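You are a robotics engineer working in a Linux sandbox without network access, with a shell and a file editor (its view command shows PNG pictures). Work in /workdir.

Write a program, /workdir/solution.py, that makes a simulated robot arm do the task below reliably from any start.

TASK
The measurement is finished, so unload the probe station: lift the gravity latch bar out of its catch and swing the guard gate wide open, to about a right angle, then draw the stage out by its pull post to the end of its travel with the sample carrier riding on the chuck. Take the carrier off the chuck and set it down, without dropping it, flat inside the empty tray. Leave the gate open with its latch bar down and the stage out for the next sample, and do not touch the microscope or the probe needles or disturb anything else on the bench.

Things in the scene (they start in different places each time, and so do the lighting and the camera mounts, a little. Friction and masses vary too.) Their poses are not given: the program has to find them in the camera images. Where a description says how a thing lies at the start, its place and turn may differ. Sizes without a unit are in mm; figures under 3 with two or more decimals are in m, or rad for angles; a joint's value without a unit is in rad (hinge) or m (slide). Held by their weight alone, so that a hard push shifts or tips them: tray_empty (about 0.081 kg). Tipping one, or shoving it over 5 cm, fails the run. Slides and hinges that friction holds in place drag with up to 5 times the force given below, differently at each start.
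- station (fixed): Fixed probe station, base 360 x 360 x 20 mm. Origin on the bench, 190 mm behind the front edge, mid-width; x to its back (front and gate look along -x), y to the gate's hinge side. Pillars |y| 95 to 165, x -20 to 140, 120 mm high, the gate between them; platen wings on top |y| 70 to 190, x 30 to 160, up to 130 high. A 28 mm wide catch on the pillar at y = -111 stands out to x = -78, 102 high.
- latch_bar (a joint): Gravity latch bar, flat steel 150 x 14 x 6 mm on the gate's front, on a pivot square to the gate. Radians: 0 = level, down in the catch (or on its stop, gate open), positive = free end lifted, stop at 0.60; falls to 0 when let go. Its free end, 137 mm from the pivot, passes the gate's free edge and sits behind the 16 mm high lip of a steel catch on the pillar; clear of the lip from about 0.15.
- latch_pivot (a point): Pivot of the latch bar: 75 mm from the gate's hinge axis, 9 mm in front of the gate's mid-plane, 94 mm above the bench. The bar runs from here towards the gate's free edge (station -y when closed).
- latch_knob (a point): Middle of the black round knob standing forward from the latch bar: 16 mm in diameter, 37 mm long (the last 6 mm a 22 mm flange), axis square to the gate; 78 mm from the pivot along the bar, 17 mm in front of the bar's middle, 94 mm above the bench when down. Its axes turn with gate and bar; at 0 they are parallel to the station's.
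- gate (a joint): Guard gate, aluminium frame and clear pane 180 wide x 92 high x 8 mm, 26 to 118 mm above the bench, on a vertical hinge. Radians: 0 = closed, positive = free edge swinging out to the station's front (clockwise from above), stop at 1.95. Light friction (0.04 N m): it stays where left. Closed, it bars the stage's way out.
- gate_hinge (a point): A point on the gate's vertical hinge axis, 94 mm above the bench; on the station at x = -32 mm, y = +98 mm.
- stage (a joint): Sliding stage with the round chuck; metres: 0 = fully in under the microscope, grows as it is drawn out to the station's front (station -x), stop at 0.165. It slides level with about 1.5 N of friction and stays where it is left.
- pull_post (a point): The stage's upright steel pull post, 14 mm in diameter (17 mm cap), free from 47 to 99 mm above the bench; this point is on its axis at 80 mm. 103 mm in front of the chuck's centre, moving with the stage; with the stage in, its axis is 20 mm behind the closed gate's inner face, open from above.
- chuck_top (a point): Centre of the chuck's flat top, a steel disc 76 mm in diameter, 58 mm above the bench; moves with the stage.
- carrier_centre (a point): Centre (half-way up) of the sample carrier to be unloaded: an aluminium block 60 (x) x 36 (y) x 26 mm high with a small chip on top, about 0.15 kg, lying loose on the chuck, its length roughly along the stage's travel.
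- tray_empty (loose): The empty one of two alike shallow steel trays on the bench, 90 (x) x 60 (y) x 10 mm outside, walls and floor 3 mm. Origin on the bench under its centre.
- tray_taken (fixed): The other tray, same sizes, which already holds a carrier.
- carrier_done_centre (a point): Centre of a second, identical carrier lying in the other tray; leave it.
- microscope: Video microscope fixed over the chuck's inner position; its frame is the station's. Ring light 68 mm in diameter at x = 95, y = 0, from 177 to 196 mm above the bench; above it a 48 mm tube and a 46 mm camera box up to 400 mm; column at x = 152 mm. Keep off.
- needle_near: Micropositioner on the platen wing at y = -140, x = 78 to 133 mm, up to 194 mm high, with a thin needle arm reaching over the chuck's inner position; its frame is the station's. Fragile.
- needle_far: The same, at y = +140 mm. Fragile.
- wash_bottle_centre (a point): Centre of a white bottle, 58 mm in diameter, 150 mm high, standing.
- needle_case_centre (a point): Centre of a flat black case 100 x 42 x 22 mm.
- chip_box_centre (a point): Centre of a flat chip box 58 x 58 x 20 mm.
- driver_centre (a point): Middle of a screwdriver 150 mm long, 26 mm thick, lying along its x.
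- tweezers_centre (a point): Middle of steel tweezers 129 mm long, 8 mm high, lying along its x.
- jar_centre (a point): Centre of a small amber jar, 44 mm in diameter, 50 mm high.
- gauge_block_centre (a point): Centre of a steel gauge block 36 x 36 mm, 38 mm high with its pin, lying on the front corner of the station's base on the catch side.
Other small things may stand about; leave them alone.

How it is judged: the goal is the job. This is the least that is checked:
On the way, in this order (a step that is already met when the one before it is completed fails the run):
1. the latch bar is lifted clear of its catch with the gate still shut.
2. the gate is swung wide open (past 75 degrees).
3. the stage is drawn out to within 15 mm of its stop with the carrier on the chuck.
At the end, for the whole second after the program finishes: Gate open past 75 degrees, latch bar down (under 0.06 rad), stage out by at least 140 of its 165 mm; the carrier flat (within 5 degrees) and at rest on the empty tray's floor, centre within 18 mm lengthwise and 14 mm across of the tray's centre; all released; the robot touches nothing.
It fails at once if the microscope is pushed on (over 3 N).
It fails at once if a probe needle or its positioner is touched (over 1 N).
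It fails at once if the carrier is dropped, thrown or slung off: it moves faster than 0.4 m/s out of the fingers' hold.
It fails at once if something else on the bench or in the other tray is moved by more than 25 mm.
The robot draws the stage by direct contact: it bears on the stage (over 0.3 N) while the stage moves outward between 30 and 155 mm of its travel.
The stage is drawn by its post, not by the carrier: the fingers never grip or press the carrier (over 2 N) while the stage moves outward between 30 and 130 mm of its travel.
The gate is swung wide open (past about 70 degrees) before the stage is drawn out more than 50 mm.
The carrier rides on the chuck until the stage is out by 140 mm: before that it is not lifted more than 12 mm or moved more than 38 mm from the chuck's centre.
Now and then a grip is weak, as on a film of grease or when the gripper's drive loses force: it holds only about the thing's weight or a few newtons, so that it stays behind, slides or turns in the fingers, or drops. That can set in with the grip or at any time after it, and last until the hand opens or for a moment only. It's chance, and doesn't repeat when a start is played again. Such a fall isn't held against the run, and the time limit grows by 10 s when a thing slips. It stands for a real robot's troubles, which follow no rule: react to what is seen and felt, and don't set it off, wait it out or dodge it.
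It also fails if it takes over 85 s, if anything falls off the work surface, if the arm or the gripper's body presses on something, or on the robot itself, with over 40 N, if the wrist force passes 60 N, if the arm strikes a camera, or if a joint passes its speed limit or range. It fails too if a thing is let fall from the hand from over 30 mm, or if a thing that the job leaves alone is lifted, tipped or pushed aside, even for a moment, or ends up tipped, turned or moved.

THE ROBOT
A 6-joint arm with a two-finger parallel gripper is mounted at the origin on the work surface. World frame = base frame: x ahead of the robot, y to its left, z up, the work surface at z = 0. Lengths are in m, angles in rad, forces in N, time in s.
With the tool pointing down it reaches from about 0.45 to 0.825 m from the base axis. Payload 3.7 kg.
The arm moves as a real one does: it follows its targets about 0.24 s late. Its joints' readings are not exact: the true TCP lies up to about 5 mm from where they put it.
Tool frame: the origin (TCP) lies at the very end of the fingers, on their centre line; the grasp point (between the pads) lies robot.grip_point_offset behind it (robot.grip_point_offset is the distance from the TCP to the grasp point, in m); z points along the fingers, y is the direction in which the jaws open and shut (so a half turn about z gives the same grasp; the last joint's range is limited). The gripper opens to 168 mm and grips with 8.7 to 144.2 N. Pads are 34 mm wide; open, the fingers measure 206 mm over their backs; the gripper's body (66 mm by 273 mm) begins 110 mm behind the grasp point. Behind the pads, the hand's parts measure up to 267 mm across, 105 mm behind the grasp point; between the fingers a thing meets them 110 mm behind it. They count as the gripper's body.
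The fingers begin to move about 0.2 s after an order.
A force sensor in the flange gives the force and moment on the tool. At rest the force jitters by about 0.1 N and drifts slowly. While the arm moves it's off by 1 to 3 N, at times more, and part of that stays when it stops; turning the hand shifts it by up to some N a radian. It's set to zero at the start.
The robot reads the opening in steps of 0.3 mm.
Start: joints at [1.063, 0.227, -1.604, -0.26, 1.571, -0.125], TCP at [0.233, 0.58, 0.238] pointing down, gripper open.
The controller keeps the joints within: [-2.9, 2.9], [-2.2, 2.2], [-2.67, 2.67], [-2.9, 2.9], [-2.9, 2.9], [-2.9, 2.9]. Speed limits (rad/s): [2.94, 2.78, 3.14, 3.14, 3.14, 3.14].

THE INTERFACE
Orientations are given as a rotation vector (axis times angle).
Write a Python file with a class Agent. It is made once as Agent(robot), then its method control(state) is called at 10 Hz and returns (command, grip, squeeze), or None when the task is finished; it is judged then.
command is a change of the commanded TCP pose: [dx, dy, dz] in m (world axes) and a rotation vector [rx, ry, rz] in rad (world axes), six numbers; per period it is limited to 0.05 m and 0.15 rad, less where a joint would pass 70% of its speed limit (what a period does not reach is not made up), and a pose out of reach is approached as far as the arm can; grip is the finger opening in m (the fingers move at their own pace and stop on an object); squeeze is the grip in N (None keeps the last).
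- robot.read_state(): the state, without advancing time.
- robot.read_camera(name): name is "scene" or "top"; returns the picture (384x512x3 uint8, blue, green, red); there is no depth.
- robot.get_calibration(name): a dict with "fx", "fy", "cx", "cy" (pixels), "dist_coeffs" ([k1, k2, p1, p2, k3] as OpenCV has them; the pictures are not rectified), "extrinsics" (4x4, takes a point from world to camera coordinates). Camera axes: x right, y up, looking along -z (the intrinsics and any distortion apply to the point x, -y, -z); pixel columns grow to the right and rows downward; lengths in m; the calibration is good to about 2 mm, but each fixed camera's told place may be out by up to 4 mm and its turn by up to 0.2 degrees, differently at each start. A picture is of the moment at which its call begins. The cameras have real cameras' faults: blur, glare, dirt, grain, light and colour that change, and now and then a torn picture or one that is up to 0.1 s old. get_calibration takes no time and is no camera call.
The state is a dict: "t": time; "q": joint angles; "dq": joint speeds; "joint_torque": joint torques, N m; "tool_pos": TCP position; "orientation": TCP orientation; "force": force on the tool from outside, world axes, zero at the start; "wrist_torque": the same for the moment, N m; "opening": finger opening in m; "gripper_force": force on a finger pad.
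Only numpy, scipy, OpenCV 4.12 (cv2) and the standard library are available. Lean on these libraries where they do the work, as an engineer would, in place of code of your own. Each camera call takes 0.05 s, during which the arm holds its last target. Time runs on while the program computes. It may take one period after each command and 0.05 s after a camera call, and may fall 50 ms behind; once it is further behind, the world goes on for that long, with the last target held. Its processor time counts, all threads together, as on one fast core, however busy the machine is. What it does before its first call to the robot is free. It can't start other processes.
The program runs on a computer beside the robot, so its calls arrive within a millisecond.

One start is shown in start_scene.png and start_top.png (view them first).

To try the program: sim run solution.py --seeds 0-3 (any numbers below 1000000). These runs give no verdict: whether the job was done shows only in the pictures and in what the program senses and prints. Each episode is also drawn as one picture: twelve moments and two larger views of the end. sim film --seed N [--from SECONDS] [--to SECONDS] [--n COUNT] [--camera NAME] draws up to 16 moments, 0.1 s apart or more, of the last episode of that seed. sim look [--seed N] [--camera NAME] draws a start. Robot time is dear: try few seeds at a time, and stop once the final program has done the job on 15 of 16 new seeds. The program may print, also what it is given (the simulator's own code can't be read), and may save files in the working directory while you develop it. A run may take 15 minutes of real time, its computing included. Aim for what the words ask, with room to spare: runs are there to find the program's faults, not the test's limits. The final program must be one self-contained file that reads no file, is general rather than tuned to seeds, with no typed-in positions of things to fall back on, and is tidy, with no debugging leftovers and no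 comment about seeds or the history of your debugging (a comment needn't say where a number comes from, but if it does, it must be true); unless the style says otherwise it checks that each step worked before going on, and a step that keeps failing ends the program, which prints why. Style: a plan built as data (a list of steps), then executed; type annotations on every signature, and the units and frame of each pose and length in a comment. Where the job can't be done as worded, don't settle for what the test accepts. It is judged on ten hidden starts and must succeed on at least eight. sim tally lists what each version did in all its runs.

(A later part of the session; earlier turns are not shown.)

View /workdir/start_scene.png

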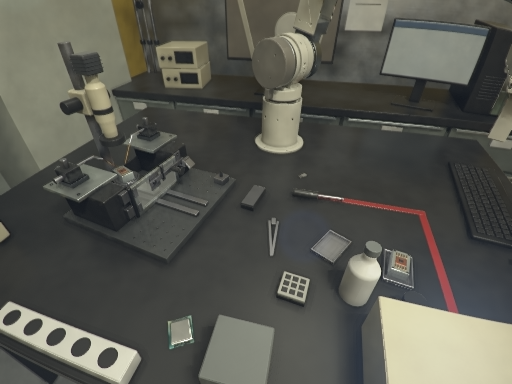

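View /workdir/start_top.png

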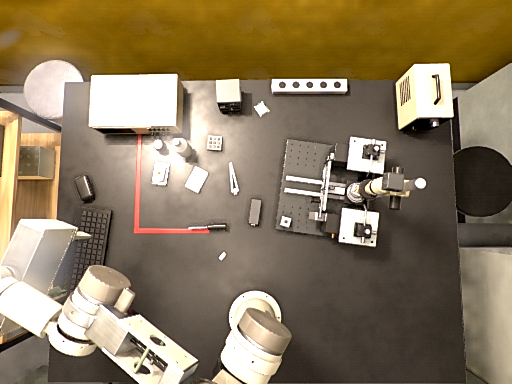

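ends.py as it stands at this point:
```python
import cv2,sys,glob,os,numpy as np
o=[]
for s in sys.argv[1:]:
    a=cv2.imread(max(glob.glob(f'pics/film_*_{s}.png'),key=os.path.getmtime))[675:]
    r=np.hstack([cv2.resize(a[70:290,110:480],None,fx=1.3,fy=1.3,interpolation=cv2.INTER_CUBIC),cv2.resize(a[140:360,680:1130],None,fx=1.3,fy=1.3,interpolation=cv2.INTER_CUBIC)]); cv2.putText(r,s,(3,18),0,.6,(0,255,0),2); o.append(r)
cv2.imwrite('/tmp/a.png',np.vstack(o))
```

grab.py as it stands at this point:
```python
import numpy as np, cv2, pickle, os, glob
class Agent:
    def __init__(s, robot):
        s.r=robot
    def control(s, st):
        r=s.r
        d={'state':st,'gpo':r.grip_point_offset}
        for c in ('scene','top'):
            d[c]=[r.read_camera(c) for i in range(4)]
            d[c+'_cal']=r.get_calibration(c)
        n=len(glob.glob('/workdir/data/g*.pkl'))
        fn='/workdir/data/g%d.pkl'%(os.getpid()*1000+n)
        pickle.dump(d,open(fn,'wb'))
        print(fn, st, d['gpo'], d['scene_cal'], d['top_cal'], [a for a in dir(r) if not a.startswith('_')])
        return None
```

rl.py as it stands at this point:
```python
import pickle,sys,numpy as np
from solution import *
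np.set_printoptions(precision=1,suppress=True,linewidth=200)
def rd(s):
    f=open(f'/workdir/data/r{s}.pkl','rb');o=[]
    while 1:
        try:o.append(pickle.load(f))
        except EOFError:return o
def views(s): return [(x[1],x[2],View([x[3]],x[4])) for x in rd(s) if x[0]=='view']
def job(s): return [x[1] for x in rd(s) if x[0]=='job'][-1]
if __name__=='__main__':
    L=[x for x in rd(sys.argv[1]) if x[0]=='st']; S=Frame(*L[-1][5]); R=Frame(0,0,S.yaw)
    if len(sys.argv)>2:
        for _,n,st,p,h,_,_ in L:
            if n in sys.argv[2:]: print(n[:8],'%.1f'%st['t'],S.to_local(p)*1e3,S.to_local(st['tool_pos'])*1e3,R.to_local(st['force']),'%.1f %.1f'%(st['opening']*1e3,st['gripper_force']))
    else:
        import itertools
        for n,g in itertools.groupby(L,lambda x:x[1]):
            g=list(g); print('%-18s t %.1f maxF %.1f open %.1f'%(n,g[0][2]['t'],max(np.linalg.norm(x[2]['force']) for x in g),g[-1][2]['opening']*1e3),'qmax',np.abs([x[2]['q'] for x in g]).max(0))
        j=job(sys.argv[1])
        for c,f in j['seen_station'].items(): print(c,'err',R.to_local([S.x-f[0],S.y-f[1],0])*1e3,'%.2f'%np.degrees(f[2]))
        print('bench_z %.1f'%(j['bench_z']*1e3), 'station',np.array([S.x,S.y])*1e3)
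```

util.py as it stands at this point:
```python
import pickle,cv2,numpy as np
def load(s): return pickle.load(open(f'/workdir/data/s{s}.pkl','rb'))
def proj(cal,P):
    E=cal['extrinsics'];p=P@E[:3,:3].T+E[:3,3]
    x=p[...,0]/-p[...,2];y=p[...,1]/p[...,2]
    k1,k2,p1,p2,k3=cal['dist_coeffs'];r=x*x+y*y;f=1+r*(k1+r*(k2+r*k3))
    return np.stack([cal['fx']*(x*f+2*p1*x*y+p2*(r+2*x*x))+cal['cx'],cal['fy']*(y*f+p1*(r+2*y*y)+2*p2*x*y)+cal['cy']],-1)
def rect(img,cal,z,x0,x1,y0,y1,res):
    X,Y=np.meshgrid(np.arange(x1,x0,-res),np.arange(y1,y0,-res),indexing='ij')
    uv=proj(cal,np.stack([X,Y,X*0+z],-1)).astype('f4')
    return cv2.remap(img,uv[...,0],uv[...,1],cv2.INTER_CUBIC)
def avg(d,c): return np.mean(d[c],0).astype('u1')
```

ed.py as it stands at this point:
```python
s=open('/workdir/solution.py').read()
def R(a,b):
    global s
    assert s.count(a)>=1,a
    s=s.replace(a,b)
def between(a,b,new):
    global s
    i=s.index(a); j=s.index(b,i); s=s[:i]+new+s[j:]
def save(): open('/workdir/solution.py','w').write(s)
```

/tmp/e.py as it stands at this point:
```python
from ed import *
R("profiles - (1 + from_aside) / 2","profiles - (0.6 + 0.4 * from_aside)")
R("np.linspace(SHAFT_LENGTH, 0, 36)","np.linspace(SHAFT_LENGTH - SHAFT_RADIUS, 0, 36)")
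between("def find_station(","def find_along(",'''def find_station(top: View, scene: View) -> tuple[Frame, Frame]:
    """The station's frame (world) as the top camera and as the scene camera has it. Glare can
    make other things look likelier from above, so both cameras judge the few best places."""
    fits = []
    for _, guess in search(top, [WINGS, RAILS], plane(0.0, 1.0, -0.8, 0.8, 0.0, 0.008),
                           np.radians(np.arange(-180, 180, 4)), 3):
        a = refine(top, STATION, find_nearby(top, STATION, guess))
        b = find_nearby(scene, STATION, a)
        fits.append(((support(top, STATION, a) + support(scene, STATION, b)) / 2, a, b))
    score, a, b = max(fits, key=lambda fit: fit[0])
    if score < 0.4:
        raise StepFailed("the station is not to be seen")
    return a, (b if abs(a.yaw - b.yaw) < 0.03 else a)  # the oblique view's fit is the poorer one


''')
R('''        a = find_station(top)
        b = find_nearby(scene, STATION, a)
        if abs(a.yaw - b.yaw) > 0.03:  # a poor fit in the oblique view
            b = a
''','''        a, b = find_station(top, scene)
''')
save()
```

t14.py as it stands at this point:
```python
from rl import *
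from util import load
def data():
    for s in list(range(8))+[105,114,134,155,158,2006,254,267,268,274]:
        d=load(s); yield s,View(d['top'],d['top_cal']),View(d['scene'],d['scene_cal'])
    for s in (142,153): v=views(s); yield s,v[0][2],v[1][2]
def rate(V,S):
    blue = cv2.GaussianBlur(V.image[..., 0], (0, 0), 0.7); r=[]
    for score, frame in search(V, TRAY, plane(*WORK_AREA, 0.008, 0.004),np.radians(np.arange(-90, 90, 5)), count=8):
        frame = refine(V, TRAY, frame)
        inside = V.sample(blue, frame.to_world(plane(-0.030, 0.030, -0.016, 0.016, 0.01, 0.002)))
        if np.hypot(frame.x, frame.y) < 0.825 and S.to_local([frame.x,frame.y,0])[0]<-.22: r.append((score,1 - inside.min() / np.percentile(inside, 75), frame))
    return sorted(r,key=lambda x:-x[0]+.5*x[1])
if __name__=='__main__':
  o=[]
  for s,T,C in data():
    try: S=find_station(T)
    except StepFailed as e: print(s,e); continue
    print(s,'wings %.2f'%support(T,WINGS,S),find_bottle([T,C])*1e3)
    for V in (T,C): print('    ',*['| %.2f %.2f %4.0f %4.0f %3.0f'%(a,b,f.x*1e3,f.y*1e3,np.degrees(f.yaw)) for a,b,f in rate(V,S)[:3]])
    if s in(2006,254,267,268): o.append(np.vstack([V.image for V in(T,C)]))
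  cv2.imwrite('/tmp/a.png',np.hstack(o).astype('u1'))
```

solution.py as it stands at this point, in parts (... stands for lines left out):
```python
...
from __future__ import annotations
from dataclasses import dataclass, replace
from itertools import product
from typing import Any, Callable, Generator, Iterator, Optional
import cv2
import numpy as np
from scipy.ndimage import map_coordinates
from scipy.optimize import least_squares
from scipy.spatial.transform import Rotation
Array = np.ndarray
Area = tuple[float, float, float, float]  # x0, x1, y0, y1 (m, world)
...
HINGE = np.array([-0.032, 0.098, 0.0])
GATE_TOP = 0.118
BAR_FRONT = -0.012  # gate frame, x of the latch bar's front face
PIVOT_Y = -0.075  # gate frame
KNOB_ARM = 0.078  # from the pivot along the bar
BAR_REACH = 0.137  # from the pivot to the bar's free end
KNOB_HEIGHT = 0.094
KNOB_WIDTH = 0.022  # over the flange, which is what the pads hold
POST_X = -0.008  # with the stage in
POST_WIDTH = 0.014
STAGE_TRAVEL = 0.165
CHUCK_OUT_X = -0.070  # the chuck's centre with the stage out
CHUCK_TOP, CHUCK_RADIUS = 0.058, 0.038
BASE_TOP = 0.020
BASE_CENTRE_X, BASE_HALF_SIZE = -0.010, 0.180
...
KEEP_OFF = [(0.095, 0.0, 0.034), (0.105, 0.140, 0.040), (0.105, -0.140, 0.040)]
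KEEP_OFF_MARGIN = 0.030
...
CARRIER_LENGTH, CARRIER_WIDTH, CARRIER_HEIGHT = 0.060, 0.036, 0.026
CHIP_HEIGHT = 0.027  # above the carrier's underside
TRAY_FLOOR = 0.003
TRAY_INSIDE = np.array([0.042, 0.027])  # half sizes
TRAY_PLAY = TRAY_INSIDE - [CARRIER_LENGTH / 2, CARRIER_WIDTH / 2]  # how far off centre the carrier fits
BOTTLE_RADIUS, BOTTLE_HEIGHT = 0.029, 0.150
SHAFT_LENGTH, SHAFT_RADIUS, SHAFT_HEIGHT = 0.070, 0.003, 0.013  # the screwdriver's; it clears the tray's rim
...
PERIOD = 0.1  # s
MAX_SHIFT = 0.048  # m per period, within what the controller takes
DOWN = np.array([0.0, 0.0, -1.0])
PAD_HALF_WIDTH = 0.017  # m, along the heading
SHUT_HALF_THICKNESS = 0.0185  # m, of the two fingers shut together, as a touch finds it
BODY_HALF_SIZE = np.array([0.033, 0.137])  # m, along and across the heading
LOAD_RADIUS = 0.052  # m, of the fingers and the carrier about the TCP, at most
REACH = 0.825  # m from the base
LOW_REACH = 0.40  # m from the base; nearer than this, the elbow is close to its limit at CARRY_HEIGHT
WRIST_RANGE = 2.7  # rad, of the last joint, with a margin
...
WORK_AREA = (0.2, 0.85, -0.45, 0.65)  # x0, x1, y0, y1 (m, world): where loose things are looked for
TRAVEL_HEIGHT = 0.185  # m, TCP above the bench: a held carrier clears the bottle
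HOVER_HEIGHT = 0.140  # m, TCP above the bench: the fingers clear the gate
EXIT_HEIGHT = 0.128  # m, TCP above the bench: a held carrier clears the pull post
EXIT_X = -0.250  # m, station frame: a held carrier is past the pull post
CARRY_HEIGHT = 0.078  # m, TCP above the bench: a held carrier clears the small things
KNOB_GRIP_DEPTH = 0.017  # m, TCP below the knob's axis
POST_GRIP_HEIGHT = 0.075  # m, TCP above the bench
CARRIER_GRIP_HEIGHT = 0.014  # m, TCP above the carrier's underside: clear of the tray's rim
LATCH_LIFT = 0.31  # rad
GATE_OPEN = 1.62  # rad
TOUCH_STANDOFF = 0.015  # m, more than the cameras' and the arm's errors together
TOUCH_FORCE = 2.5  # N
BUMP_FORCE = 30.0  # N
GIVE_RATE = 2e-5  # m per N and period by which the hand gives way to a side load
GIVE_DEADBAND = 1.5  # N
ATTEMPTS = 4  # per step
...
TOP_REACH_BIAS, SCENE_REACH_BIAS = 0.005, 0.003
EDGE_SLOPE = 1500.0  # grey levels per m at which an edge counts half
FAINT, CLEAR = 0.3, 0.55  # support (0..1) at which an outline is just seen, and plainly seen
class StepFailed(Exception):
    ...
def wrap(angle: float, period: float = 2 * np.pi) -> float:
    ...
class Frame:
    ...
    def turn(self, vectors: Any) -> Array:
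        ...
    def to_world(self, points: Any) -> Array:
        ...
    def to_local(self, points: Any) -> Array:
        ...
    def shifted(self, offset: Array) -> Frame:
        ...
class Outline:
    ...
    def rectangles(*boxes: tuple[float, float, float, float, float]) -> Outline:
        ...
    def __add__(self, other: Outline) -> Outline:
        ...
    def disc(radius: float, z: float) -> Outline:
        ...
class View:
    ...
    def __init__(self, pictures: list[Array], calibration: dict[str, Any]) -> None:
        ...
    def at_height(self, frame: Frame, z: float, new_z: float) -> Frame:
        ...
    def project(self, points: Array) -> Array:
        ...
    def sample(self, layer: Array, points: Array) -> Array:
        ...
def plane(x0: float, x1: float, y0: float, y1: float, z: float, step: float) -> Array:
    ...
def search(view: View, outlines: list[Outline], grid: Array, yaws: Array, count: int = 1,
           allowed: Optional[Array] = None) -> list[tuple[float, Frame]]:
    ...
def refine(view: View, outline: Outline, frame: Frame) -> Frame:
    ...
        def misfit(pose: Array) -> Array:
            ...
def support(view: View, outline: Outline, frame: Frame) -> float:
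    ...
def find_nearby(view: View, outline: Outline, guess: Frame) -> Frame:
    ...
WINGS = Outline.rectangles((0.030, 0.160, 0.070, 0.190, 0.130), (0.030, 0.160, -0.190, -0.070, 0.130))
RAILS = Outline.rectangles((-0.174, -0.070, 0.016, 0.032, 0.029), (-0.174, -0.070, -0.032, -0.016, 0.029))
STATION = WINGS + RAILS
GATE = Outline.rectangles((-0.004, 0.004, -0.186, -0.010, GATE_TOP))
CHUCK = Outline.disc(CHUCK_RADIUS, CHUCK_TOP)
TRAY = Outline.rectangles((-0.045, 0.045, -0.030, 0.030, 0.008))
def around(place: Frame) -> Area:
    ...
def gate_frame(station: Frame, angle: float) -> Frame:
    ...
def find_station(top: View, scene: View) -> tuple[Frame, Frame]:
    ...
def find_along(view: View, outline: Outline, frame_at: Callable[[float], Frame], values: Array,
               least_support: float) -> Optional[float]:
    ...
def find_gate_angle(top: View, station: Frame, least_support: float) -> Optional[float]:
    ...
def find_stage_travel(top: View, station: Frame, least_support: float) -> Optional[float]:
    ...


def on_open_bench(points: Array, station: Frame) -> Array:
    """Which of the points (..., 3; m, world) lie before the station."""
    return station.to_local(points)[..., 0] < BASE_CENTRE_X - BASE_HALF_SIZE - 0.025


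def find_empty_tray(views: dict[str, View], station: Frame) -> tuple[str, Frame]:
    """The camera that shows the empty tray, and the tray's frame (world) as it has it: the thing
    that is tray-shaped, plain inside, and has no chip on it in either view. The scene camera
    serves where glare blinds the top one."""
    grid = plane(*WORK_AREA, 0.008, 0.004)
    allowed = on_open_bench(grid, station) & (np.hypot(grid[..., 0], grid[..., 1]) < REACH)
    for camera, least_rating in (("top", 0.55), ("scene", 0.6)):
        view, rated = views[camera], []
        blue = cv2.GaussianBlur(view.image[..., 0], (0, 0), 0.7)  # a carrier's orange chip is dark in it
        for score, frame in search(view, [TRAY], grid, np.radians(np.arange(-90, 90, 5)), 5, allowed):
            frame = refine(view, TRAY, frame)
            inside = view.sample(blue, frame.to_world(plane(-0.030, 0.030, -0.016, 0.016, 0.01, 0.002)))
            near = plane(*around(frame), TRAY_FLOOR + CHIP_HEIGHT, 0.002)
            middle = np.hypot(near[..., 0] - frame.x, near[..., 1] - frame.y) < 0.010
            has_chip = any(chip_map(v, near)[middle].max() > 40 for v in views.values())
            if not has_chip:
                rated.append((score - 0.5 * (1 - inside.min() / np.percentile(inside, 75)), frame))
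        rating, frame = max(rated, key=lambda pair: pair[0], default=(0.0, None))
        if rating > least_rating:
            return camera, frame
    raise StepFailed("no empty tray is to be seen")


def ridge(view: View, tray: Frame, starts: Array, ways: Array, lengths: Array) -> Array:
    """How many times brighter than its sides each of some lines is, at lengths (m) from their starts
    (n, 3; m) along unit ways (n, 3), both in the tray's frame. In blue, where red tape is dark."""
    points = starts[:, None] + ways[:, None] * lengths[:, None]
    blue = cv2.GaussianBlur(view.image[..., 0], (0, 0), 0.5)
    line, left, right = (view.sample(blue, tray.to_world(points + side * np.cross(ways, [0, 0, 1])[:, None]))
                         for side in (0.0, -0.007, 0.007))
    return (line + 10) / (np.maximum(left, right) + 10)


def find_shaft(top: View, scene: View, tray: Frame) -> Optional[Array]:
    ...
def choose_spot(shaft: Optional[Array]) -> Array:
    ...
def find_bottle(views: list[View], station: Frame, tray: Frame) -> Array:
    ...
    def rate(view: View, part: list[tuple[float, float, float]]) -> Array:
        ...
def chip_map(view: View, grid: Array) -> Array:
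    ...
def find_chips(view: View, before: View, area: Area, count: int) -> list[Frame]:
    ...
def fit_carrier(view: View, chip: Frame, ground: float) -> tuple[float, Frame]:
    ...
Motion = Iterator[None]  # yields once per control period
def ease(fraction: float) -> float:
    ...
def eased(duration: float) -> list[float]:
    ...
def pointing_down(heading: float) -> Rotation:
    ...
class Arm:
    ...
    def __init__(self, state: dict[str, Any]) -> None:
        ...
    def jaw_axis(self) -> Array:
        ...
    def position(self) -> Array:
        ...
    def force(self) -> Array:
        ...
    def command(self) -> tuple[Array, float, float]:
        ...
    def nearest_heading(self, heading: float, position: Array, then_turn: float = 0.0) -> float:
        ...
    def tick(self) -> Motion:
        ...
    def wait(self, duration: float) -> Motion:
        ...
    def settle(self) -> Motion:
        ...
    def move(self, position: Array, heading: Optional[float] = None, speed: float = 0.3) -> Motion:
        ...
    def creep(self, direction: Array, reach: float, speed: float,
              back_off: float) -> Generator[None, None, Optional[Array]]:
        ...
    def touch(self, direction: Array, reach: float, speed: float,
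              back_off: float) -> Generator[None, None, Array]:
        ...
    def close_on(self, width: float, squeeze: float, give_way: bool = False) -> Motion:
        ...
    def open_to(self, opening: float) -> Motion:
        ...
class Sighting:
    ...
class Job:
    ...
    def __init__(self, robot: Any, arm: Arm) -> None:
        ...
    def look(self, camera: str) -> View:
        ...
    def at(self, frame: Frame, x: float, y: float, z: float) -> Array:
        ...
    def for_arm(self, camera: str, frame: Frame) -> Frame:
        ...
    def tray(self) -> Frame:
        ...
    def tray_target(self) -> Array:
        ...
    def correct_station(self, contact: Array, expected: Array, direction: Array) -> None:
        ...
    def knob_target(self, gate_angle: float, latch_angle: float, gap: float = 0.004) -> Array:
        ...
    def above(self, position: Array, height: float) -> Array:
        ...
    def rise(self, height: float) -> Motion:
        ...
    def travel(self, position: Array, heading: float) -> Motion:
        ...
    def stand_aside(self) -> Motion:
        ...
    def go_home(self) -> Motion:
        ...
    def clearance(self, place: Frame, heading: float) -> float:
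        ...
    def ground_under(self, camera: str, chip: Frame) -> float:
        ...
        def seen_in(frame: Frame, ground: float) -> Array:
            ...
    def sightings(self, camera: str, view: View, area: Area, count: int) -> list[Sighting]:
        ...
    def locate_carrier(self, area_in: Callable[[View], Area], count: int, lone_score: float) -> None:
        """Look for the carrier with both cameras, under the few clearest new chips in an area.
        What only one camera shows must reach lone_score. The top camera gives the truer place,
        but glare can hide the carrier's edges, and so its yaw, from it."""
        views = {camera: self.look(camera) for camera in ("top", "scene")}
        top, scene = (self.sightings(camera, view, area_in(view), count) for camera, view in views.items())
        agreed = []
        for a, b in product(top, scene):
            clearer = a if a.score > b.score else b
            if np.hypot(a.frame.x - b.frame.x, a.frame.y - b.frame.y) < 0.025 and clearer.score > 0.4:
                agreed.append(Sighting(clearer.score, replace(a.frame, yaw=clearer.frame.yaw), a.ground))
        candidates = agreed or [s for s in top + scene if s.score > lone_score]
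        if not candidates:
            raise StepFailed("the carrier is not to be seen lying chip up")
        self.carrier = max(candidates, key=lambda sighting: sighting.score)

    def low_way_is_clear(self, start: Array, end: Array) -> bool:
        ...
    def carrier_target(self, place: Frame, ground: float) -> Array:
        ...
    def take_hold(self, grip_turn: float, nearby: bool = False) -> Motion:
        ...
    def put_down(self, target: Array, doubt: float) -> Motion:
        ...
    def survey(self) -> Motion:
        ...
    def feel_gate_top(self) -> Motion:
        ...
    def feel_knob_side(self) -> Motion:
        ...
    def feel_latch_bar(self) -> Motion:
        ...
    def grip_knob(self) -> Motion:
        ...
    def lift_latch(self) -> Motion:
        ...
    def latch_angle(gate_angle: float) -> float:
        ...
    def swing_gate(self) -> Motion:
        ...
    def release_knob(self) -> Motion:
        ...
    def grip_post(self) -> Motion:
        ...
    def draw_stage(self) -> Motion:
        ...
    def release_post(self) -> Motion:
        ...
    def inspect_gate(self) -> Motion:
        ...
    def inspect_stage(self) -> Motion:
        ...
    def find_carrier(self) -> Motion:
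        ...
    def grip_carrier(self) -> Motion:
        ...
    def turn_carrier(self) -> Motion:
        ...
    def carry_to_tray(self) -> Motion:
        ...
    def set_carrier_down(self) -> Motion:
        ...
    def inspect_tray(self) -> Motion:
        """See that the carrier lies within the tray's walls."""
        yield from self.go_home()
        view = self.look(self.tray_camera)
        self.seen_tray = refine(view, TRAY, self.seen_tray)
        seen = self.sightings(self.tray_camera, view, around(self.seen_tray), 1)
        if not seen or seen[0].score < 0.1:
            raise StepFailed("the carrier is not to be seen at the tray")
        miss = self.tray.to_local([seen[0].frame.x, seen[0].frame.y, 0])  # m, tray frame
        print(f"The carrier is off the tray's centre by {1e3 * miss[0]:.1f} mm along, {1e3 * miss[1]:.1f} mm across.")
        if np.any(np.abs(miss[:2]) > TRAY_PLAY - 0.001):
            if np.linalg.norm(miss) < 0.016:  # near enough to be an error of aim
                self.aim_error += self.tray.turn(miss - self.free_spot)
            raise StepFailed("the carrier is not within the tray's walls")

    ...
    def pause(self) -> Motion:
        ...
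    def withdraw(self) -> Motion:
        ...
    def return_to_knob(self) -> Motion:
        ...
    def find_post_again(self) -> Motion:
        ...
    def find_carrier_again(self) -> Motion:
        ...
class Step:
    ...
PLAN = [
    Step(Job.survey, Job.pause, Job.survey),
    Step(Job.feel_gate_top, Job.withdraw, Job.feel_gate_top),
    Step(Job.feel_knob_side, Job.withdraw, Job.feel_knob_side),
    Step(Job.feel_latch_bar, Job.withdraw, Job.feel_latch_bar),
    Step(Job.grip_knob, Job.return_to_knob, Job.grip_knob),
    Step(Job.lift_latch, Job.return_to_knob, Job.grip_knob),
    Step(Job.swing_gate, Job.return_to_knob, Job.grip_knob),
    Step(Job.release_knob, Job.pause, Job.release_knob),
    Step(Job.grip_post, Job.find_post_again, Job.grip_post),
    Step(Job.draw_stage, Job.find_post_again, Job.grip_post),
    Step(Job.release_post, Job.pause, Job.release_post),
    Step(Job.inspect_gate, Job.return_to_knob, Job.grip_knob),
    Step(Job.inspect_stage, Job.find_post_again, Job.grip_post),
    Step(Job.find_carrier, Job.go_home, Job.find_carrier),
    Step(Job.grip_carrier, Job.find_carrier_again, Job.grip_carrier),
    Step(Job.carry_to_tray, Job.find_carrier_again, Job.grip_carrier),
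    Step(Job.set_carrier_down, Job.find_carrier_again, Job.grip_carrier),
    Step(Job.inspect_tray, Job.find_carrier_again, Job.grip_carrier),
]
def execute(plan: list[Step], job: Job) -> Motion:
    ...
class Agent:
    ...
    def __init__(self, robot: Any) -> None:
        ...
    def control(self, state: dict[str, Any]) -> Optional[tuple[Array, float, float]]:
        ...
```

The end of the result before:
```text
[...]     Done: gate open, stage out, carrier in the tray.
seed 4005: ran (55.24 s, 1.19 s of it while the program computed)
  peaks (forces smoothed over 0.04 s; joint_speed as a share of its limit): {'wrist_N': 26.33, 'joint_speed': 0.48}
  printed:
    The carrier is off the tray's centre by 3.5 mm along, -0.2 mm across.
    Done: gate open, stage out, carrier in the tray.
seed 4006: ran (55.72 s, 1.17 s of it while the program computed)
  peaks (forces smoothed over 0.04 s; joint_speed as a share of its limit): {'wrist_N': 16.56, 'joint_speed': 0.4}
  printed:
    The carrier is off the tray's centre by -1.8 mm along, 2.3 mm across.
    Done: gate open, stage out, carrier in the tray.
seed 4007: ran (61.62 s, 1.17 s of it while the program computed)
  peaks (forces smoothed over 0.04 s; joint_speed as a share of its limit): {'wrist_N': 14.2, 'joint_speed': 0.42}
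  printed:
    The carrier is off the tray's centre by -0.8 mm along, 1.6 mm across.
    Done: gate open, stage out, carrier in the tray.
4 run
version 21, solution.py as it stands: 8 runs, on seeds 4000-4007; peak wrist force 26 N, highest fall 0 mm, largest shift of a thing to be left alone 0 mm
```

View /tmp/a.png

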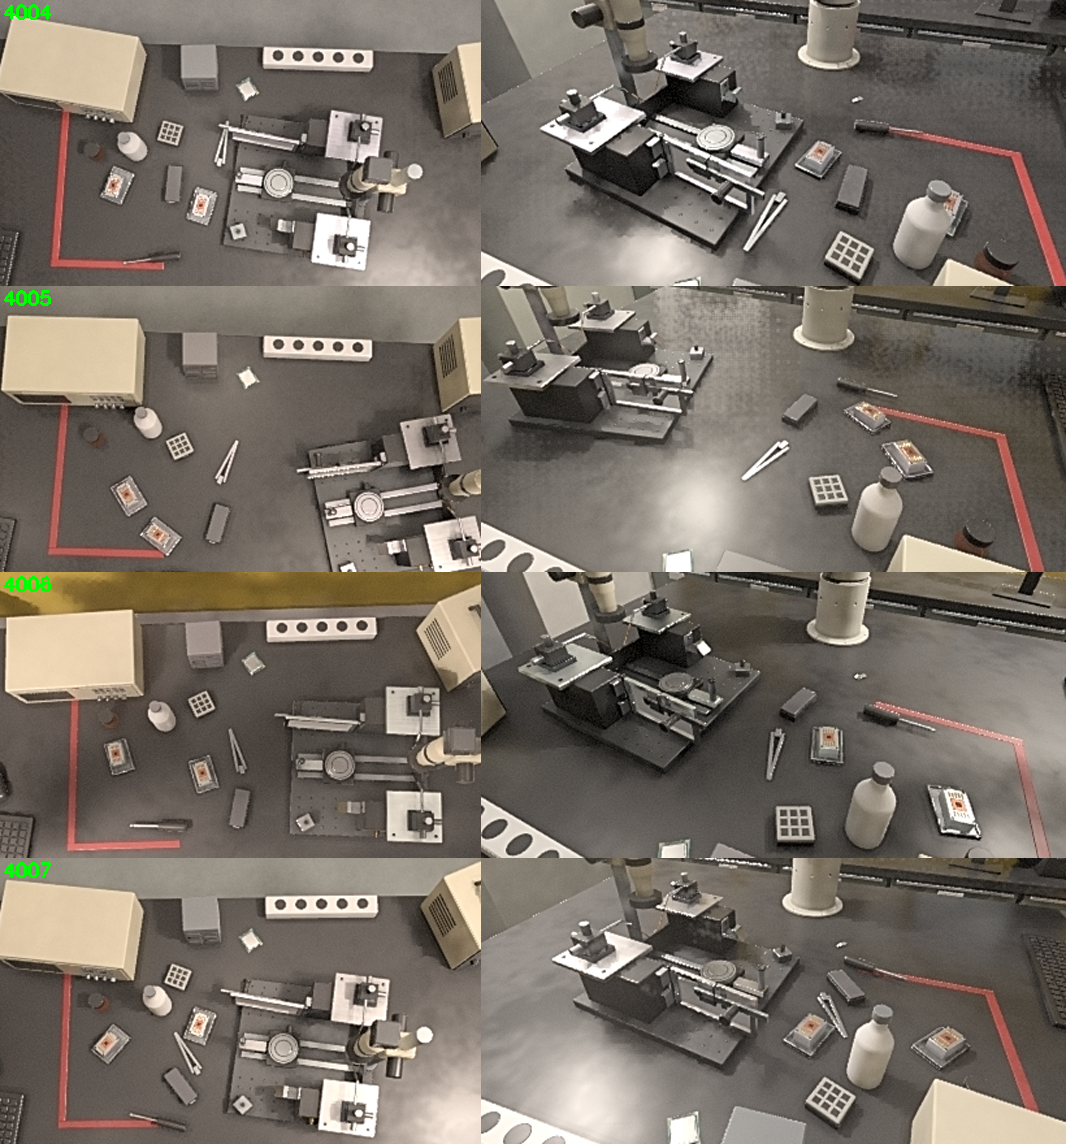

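```bash
cd /workdir && sim run solution.py --seeds 4008-4011 | grep -v drawn; sim tally | tail -1; python3 ends.py 4008 4009 4010 4011
```

View /tmp/a.png

```text
seed 4008: ran (9.59 s, 4.79 s of it while the program computed)
  peaks (forces smoothed over 0.04 s; joint_speed as a share of its limit): {'wrist_N': 0.18, 'joint_speed': 0.0}
  printed:
    0.0 s: survey failed: no empty tray is to be seen
    2.2 s: survey failed: no empty tray is to be seen
    4.5 s: survey failed: no empty tray is to be seen
    6.6 s: survey failed: no empty tray is to be seen
    Giving up: survey failed 4 times.
seed 4009: ran (54.54 s, 1.09 s of it while the program computed)
  peaks (forces smoothed over 0.04 s; joint_speed as a share of its limit): {'wrist_N': 18.79, 'joint_speed': 0.49}
  printed:
    The carrier is off the tray's centre by 0.5 mm along, 1.5 mm across.
    Done: gate open, stage out, carrier in the tray.
seed 4010: ran (55.28 s, 1.03 s of it while the program computed)
  peaks (forces smoothed over 0.04 s; joint_speed as a share of its limit): {'wrist_N': 19.13, 'joint_speed': 0.46}
  printed:
    The carrier is off the tray's centre by 4.5 mm along, 0.2 mm across.
    Done: gate open, stage out, carrier in the tray.
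seed 4011: ran (55.07 s, 1.12 s of it while the program computed)
  peaks (forces smoothed over 0.04 s; joint_speed as a share of its limit): {'wrist_N': 17.58, 'joint_speed': 0.45}
  printed:
    The carrier is off the tray's centre by 1.7 mm along, 1.4 mm across.
    Done: gate open, stage out, carrier in the tray.
4 run
version 21, solution.py as it stands: 12 runs, on seeds 4000-4011; peak wrist force 26 N, highest fall 0 mm, largest shift of a thing to be left alone 0 mm
```

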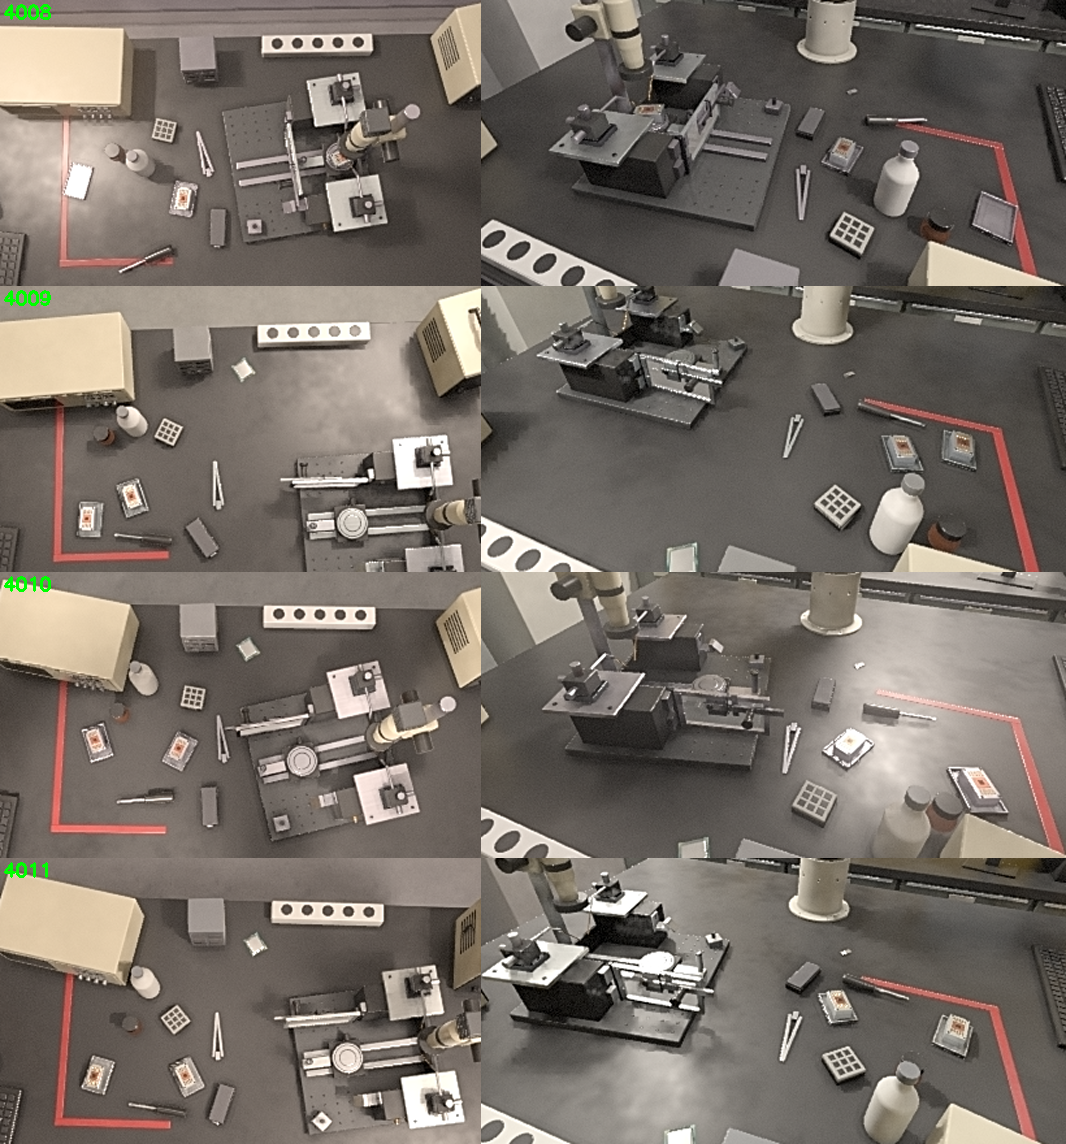

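```bash
cd /workdir && sim run grab.py --seeds 4008 >/dev/null; mv data/g*.pkl data/s4008.pkl; cat > t24.py <<'EOF'
from rl import *
from util import load
def cands(views,station,camera):
    grid = plane(*WORK_AREA, 0.008, 0.004)
    allowed = on_open_bench(grid, station) & (np.hypot(grid[..., 0], grid[..., 1]) < REACH)
    view, rated = views[camera], []
    blue = cv2.GaussianBlur(view.image[..., 0], (0, 0), 0.7)
    for score, frame in search(view, [TRAY], grid, np.radians(np.arange(-90, 90, 5)), 5, allowed):
        frame = refine(view, TRAY, frame)
        inside = view.sample(blue, frame.to_world(plane(-0.030, 0.030, -0.016, 0.016, 0.01, 0.002)))
        near = plane(*around(frame), TRAY_FLOOR + CHIP_HEIGHT, 0.002)
        middle = np.hypot(near[..., 0] - frame.x, near[..., 1] - frame.y) < 0.010
        rated.append((score,0.5 * (1 - inside.min() / np.percentile(inside, 75)),max(chip_map(v, near)[middle].max() for v in views.values()),frame))
    return rated
if __name__=='__main__':
    d=load(4008); V={c:View(d[c],d[c+'_cal']) for c in('top','scene')}; S,_=find_station(V['top'],V['scene'])
    for c in V:
        for a,b,ch,f in cands(V,S,c): print(c,'%.2f %.2f chip %.0f  %.0f %.0f %.0f'%(a,b,ch,f.x*1e3,f.y*1e3,np.degrees(f.yaw)))
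    cv2.imwrite('/tmp/a.png',np.hstack([cv2.resize(v.image,None,fx=1.5,fy=1.5) for v in V.values()]).astype('u1'))
EOF
python3 t24.py
```

View /tmp/a.png

```text
top 0.79 0.37 chip 125  491 149 -12
top 0.60 0.29 chip 13  696 195 -14
top 0.51 0.31 chip 16  617 277 13
top 0.46 0.00 chip 7  546 433 -14
top 0.46 0.26 chip 2  606 72 8
scene 0.58 0.20 chip 119  500 150 -13
scene 0.57 0.23 chip 0  525 265 -10
scene 0.57 0.19 chip 17  662 202 -14
scene 0.51 0.12 chip 1  555 435 -10
scene 0.45 0.00 chip 7  680 364 -92
```

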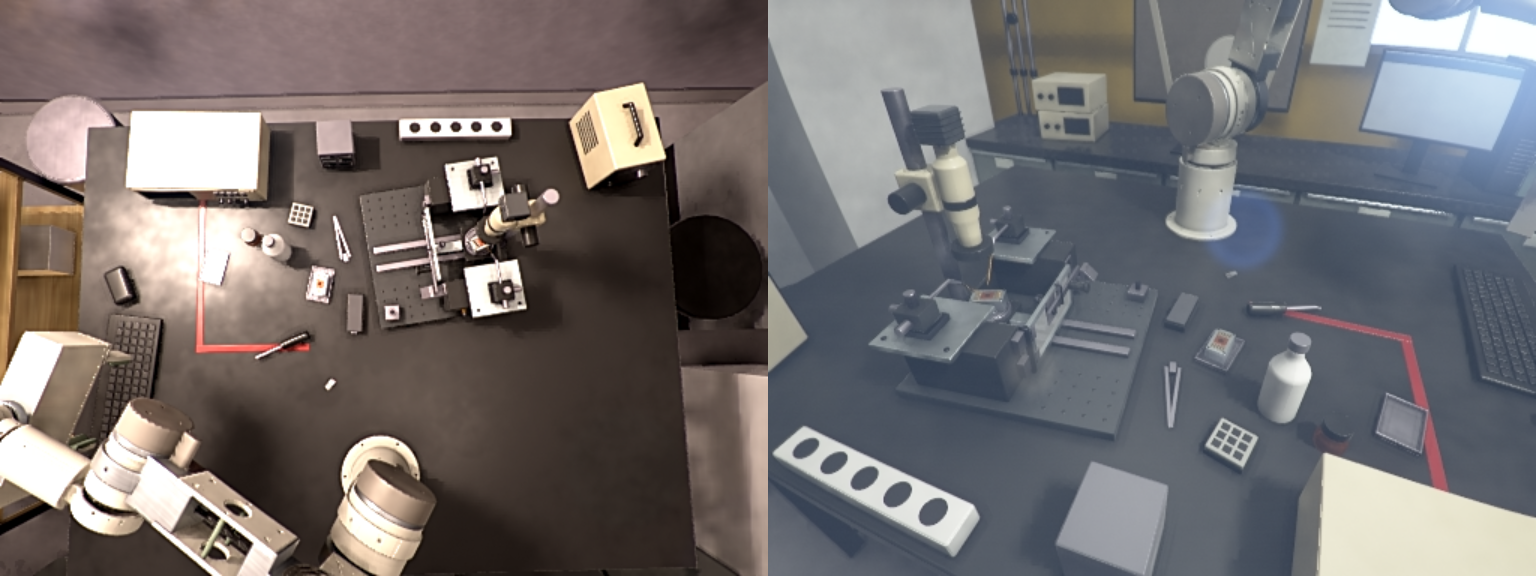

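```bash
cd /workdir && cat > /tmp/e.py <<'EOF'
from ed import *
between("def find_empty_tray(","def ridge(",'''def rate_trays(view: View, views: list[View], station: Frame) -> list[tuple[float, Frame]]:
    """Ratings (at most 1) and frames (world), best first, of the things in one of the views that
    are tray-shaped, plain inside, and have no chip on them in any view."""
    grid = plane(*WORK_AREA, 0.008, 0.004)
    allowed = on_open_bench(grid, station) & (np.hypot(grid[..., 0], grid[..., 1]) < REACH)
    blue = cv2.GaussianBlur(view.image[..., 0], (0, 0), 0.7)  # a carrier's orange chip is dark in it
    rated = []
    for score, frame in search(view, [TRAY], grid, np.radians(np.arange(-90, 90, 5)), 5, allowed):
        frame = refine(view, TRAY, frame)
        inside = view.sample(blue, frame.to_world(plane(-0.030, 0.030, -0.016, 0.016, 0.01, 0.002)))
        near = plane(*around(frame), TRAY_FLOOR + CHIP_HEIGHT, 0.002)
        middle = np.hypot(near[..., 0] - frame.x, near[..., 1] - frame.y) < 0.010
        if all(chip_map(v, near)[middle].max() <= 40 for v in views):
            rated.append((score - 0.5 * (1 - inside.min() / np.percentile(inside, 75)), frame))
    return sorted(rated, key=lambda pair: -pair[0])


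def find_empty_tray(views: dict[str, View], station: Frame) -> tuple[str, Frame]:
    """The camera that shows the empty tray, and the tray's frame (world) as it has it. The scene
    camera serves where glare blinds the top one; two faint sightings count if they agree."""
    rated = {}
    for camera, least_rating in (("top", 0.55), ("scene", 0.6)):
        rated[camera] = rate_trays(views[camera], list(views.values()), station)
        if rated[camera] and rated[camera][0][0] > least_rating:
            return camera, rated[camera][0][1]
    for (top_rating, a), (scene_rating, b) in product(rated["top"][:1], rated["scene"]):
        if (min(top_rating, scene_rating) > FAINT and np.hypot(a.x - b.x, a.y - b.y) < 0.015
                and abs(wrap(a.yaw - b.yaw, np.pi)) < 0.15):
            return "top", a
    raise StepFailed("no empty tray is to be seen")


''')
save()
EOF
PYTHONPATH=. python3 /tmp/e.py; awk 'length>120' solution.py; cat > t25.py <<'EOF'
from t14 import *
def more():
    yield from data()
    for s in (110,170,228,239,243,297,3004,3007,4008):
        d=load(s); yield s,View(d['top'],d['top_cal']),View(d['scene'],d['scene_cal'])
for s,T,C in more():
    S,_=find_station(T,C); c,f=find_empty_tray({'top':T,'scene':C},S); A,B=(rate_trays(v,[T,C],S) for v in(T,C))
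    wrong=[(round(p,2),round(q,2)) for (p,a),(q,b) in product(A,B) if np.hypot(a.x-b.x,a.y-b.y)<.015 and abs(wrap(a.yaw-b.yaw,np.pi))<.15 and np.hypot(a.x-f.x,a.y-f.y)>.03]
    print(s,c,'%.0f %.0f'%(f.x*1e3,f.y*1e3),'agreeing impostors',[tuple(map(float,w)) for w in wrong])
EOF
python3 t25.py; sim run solution.py --seeds 4008 | grep -v drawn; sim tally | tail -1
```

```text
0 top 439 381 agreeing impostors []
1 top 465 218 agreeing impostors []
2 top 571 357 agreeing impostors []
3 top 565 247 agreeing impostors [(0.38999998569488525, 0.25)]
4 top 592 124 agreeing impostors []
5 top 564 272 agreeing impostors [(0.28999999165534973, 0.12999999523162842)]
6 top 392 317 agreeing impostors []
7 top 383 282 agreeing impostors [(0.25, 0.25)]
105 top 585 306 agreeing impostors []
114 top 621 269 agreeing impostors []
134 top 374 262 agreeing impostors [(0.2199999988079071, 0.23999999463558197)]
155 top 596 341 agreeing impostors [(0.18000000715255737, 0.28999999165534973)]
158 top 549 191 agreeing impostors [(0.28999999165534973, 0.36000001430511475)]
2006 top 521 405 agreeing impostors []
254 top 621 259 agreeing impostors [(0.36000001430511475, 0.4399999976158142)]
267 scene 578 109 agreeing impostors []
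268 scene 538 347 agreeing impostors []
274 top 400 358 agreeing impostors []
142 top 439 245 agreeing impostors []
153 top 394 366 agreeing impostors []
110 top 498 150 agreeing impostors []
170 top 423 363 agreeing impostors []
228 top 533 240 agreeing impostors [(0.3499999940395355, 0.3100000023841858)]
239 top 585 164 agreeing impostors []
243 top 631 253 agreeing impostors []
297 top 459 341 agreeing impostors [(0.3199999928474426, 0.30000001192092896)]
3004 top 418 262 agreeing impostors []
3007 top 513 448 agreeing impostors []
4008 top 546 433 agreeing impostors []
seed 4008: ran (55.75 s, 1.4 s of it while the program computed)
  peaks (forces smoothed over 0.04 s; joint_speed as a share of its limit): {'wrist_N': 16.53, 'joint_speed': 0.4}
  printed:
    52.5 s: inspect_tray failed: the carrier is not to be seen at the tray
    Giving up: find_carrier_again failed: the carrier is not to be seen lying chip up
1 run
version 22, solution.py as it stands: 1 runs, on seeds 4008; peak wrist force 16 N, highest fall 0 mm, largest shift of a thing to be left alone 0 mm
```

```bash
cd /workdir && cat > /tmp/e.py <<'EOF'
from ed import *
R("(min(top_rating, scene_rating) > FAINT and np.hypot","(top_rating > 0.4 and scene_rating > FAINT and np.hypot")
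between('''        view = self.look(self.tray_camera)
''','''        miss = self.tray.to_local(''','''        views = {camera: self.look(camera) for camera in ("top", "scene")}
        self.seen_tray = refine(views[self.tray_camera], TRAY, self.seen_tray)
        cameras = sorted(views, key=lambda camera: camera != self.tray_camera)  # the tray's own first
        seen = [sighting for camera in cameras
                for sighting in self.sightings(camera, views[camera], around(self.seen_tray), 1)
                if sighting.score > 0.1]
        if not seen:
            raise StepFailed("the carrier is not to be seen at the tray")
''')
save()
EOF
PYTHONPATH=. python3 /tmp/e.py; awk 'length>120' solution.py; sed -n '/def inspect_tray/,/# ---- recov/p' solution.py; sim run solution.py --seeds 4008 | grep -v drawn;  sim run solution.py --seeds 5000-5003 | grep -v drawn; sim tally | tail -1; python3 ends.py 4008 5000 5001 5002 5003
```

View /tmp/a.png

```text
    def inspect_tray(self) -> Motion:
        """See that the carrier lies within the tray's walls."""
        yield from self.go_home()
        views = {camera: self.look(camera) for camera in ("top", "scene")}
        self.seen_tray = refine(views[self.tray_camera], TRAY, self.seen_tray)
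        cameras = sorted(views, key=lambda camera: camera != self.tray_camera)  # the tray's own first
        seen = [sighting for camera in cameras
                for sighting in self.sightings(camera, views[camera], around(self.seen_tray), 1)
                if sighting.score > 0.1]
        if not seen:
            raise StepFailed("the carrier is not to be seen at the tray")
        miss = self.tray.to_local([seen[0].frame.x, seen[0].frame.y, 0])  # m, tray frame
        print(f"The carrier is off the tray's centre by {1e3 * miss[0]:.1f} mm along, {1e3 * miss[1]:.1f} mm across.")
        if np.any(np.abs(miss[:2]) > TRAY_PLAY - 0.001):
            if np.linalg.norm(miss) < 0.016:  # near enough to be an error of aim
                self.aim_error += self.tray.turn(miss - self.free_spot)
            raise StepFailed("the carrier is not within the tray's walls")

    # ---- recoveries ----
seed 4008: ran (54.33 s, 1.32 s of it while the program computed)
  peaks (forces smoothed over 0.04 s; joint_speed as a share of its limit): {'wrist_N': 16.52, 'joint_speed': 0.4}
  printed:
    The carrier is off the tray's centre by 8.3 mm along, -2.2 mm across.
    Done: gate open, stage out, carrier in the tray.
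1 run
seed 5000: ran (56.99 s, 1.19 s of it while the program computed)
  peaks (forces smoothed over 0.04 s; joint_speed as a share of its limit): {'wrist_N': 15.23, 'joint_speed': 0.4}
  printed:
    The carrier is off the tray's centre by -1.0 mm along, 3.0 mm across.
    Done: gate open, stage out, carrier in the tray.
seed 5001: ran (55.69 s, 1.19 s of it while the program computed)
  peaks (forces smoothed over 0.04 s; joint_speed as a share of its limit): {'wrist_N': 25.43, 'joint_speed': 0.48}
  printed:
    The carrier is off the tray's centre by 2.3 mm along, -0.3 mm across.
    Done: gate open, stage out, carrier in the tray.
seed 5002: ran (54.98 s, 1.08 s of it while the program computed)
  peaks (forces smoothed over 0.04 s; joint_speed as a share of its limit): {'wrist_N': 13.69, 'joint_speed': 0.38}
  printed:
    The carrier is off the tray's centre by -1.0 mm along, 0.8 mm across.
    Done: gate open, stage out, carrier in the tray.
seed 5003: ran (8.69 s, 3.89 s of it while the program computed)
  peaks (forces smoothed over 0.04 s; joint_speed as a share of its limit): {'wrist_N': 0.17, 'joint_speed': 0.0}
  printed:
    0.0 s: survey failed: the screwdriver lies over the empty tray, and the carrier would push it aside
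    2.0 s: survey failed: the screwdriver lies over the empty tray, and the carrier would push it aside
    4.0 s: survey failed: the screwdriver lies over the empty tray, and the carrier would push it aside
    5.9 s: survey failed: the screwdriver lies over the empty tray, and the carrier would push it aside
    Giving up: survey failed 4 times.
4 run
version 23, solution.py as it stands: 5 runs, on seeds 4008,5000-5003; peak wrist force 25 N, highest fall 0 mm, largest shift of a thing to be left alone 20 mm
```

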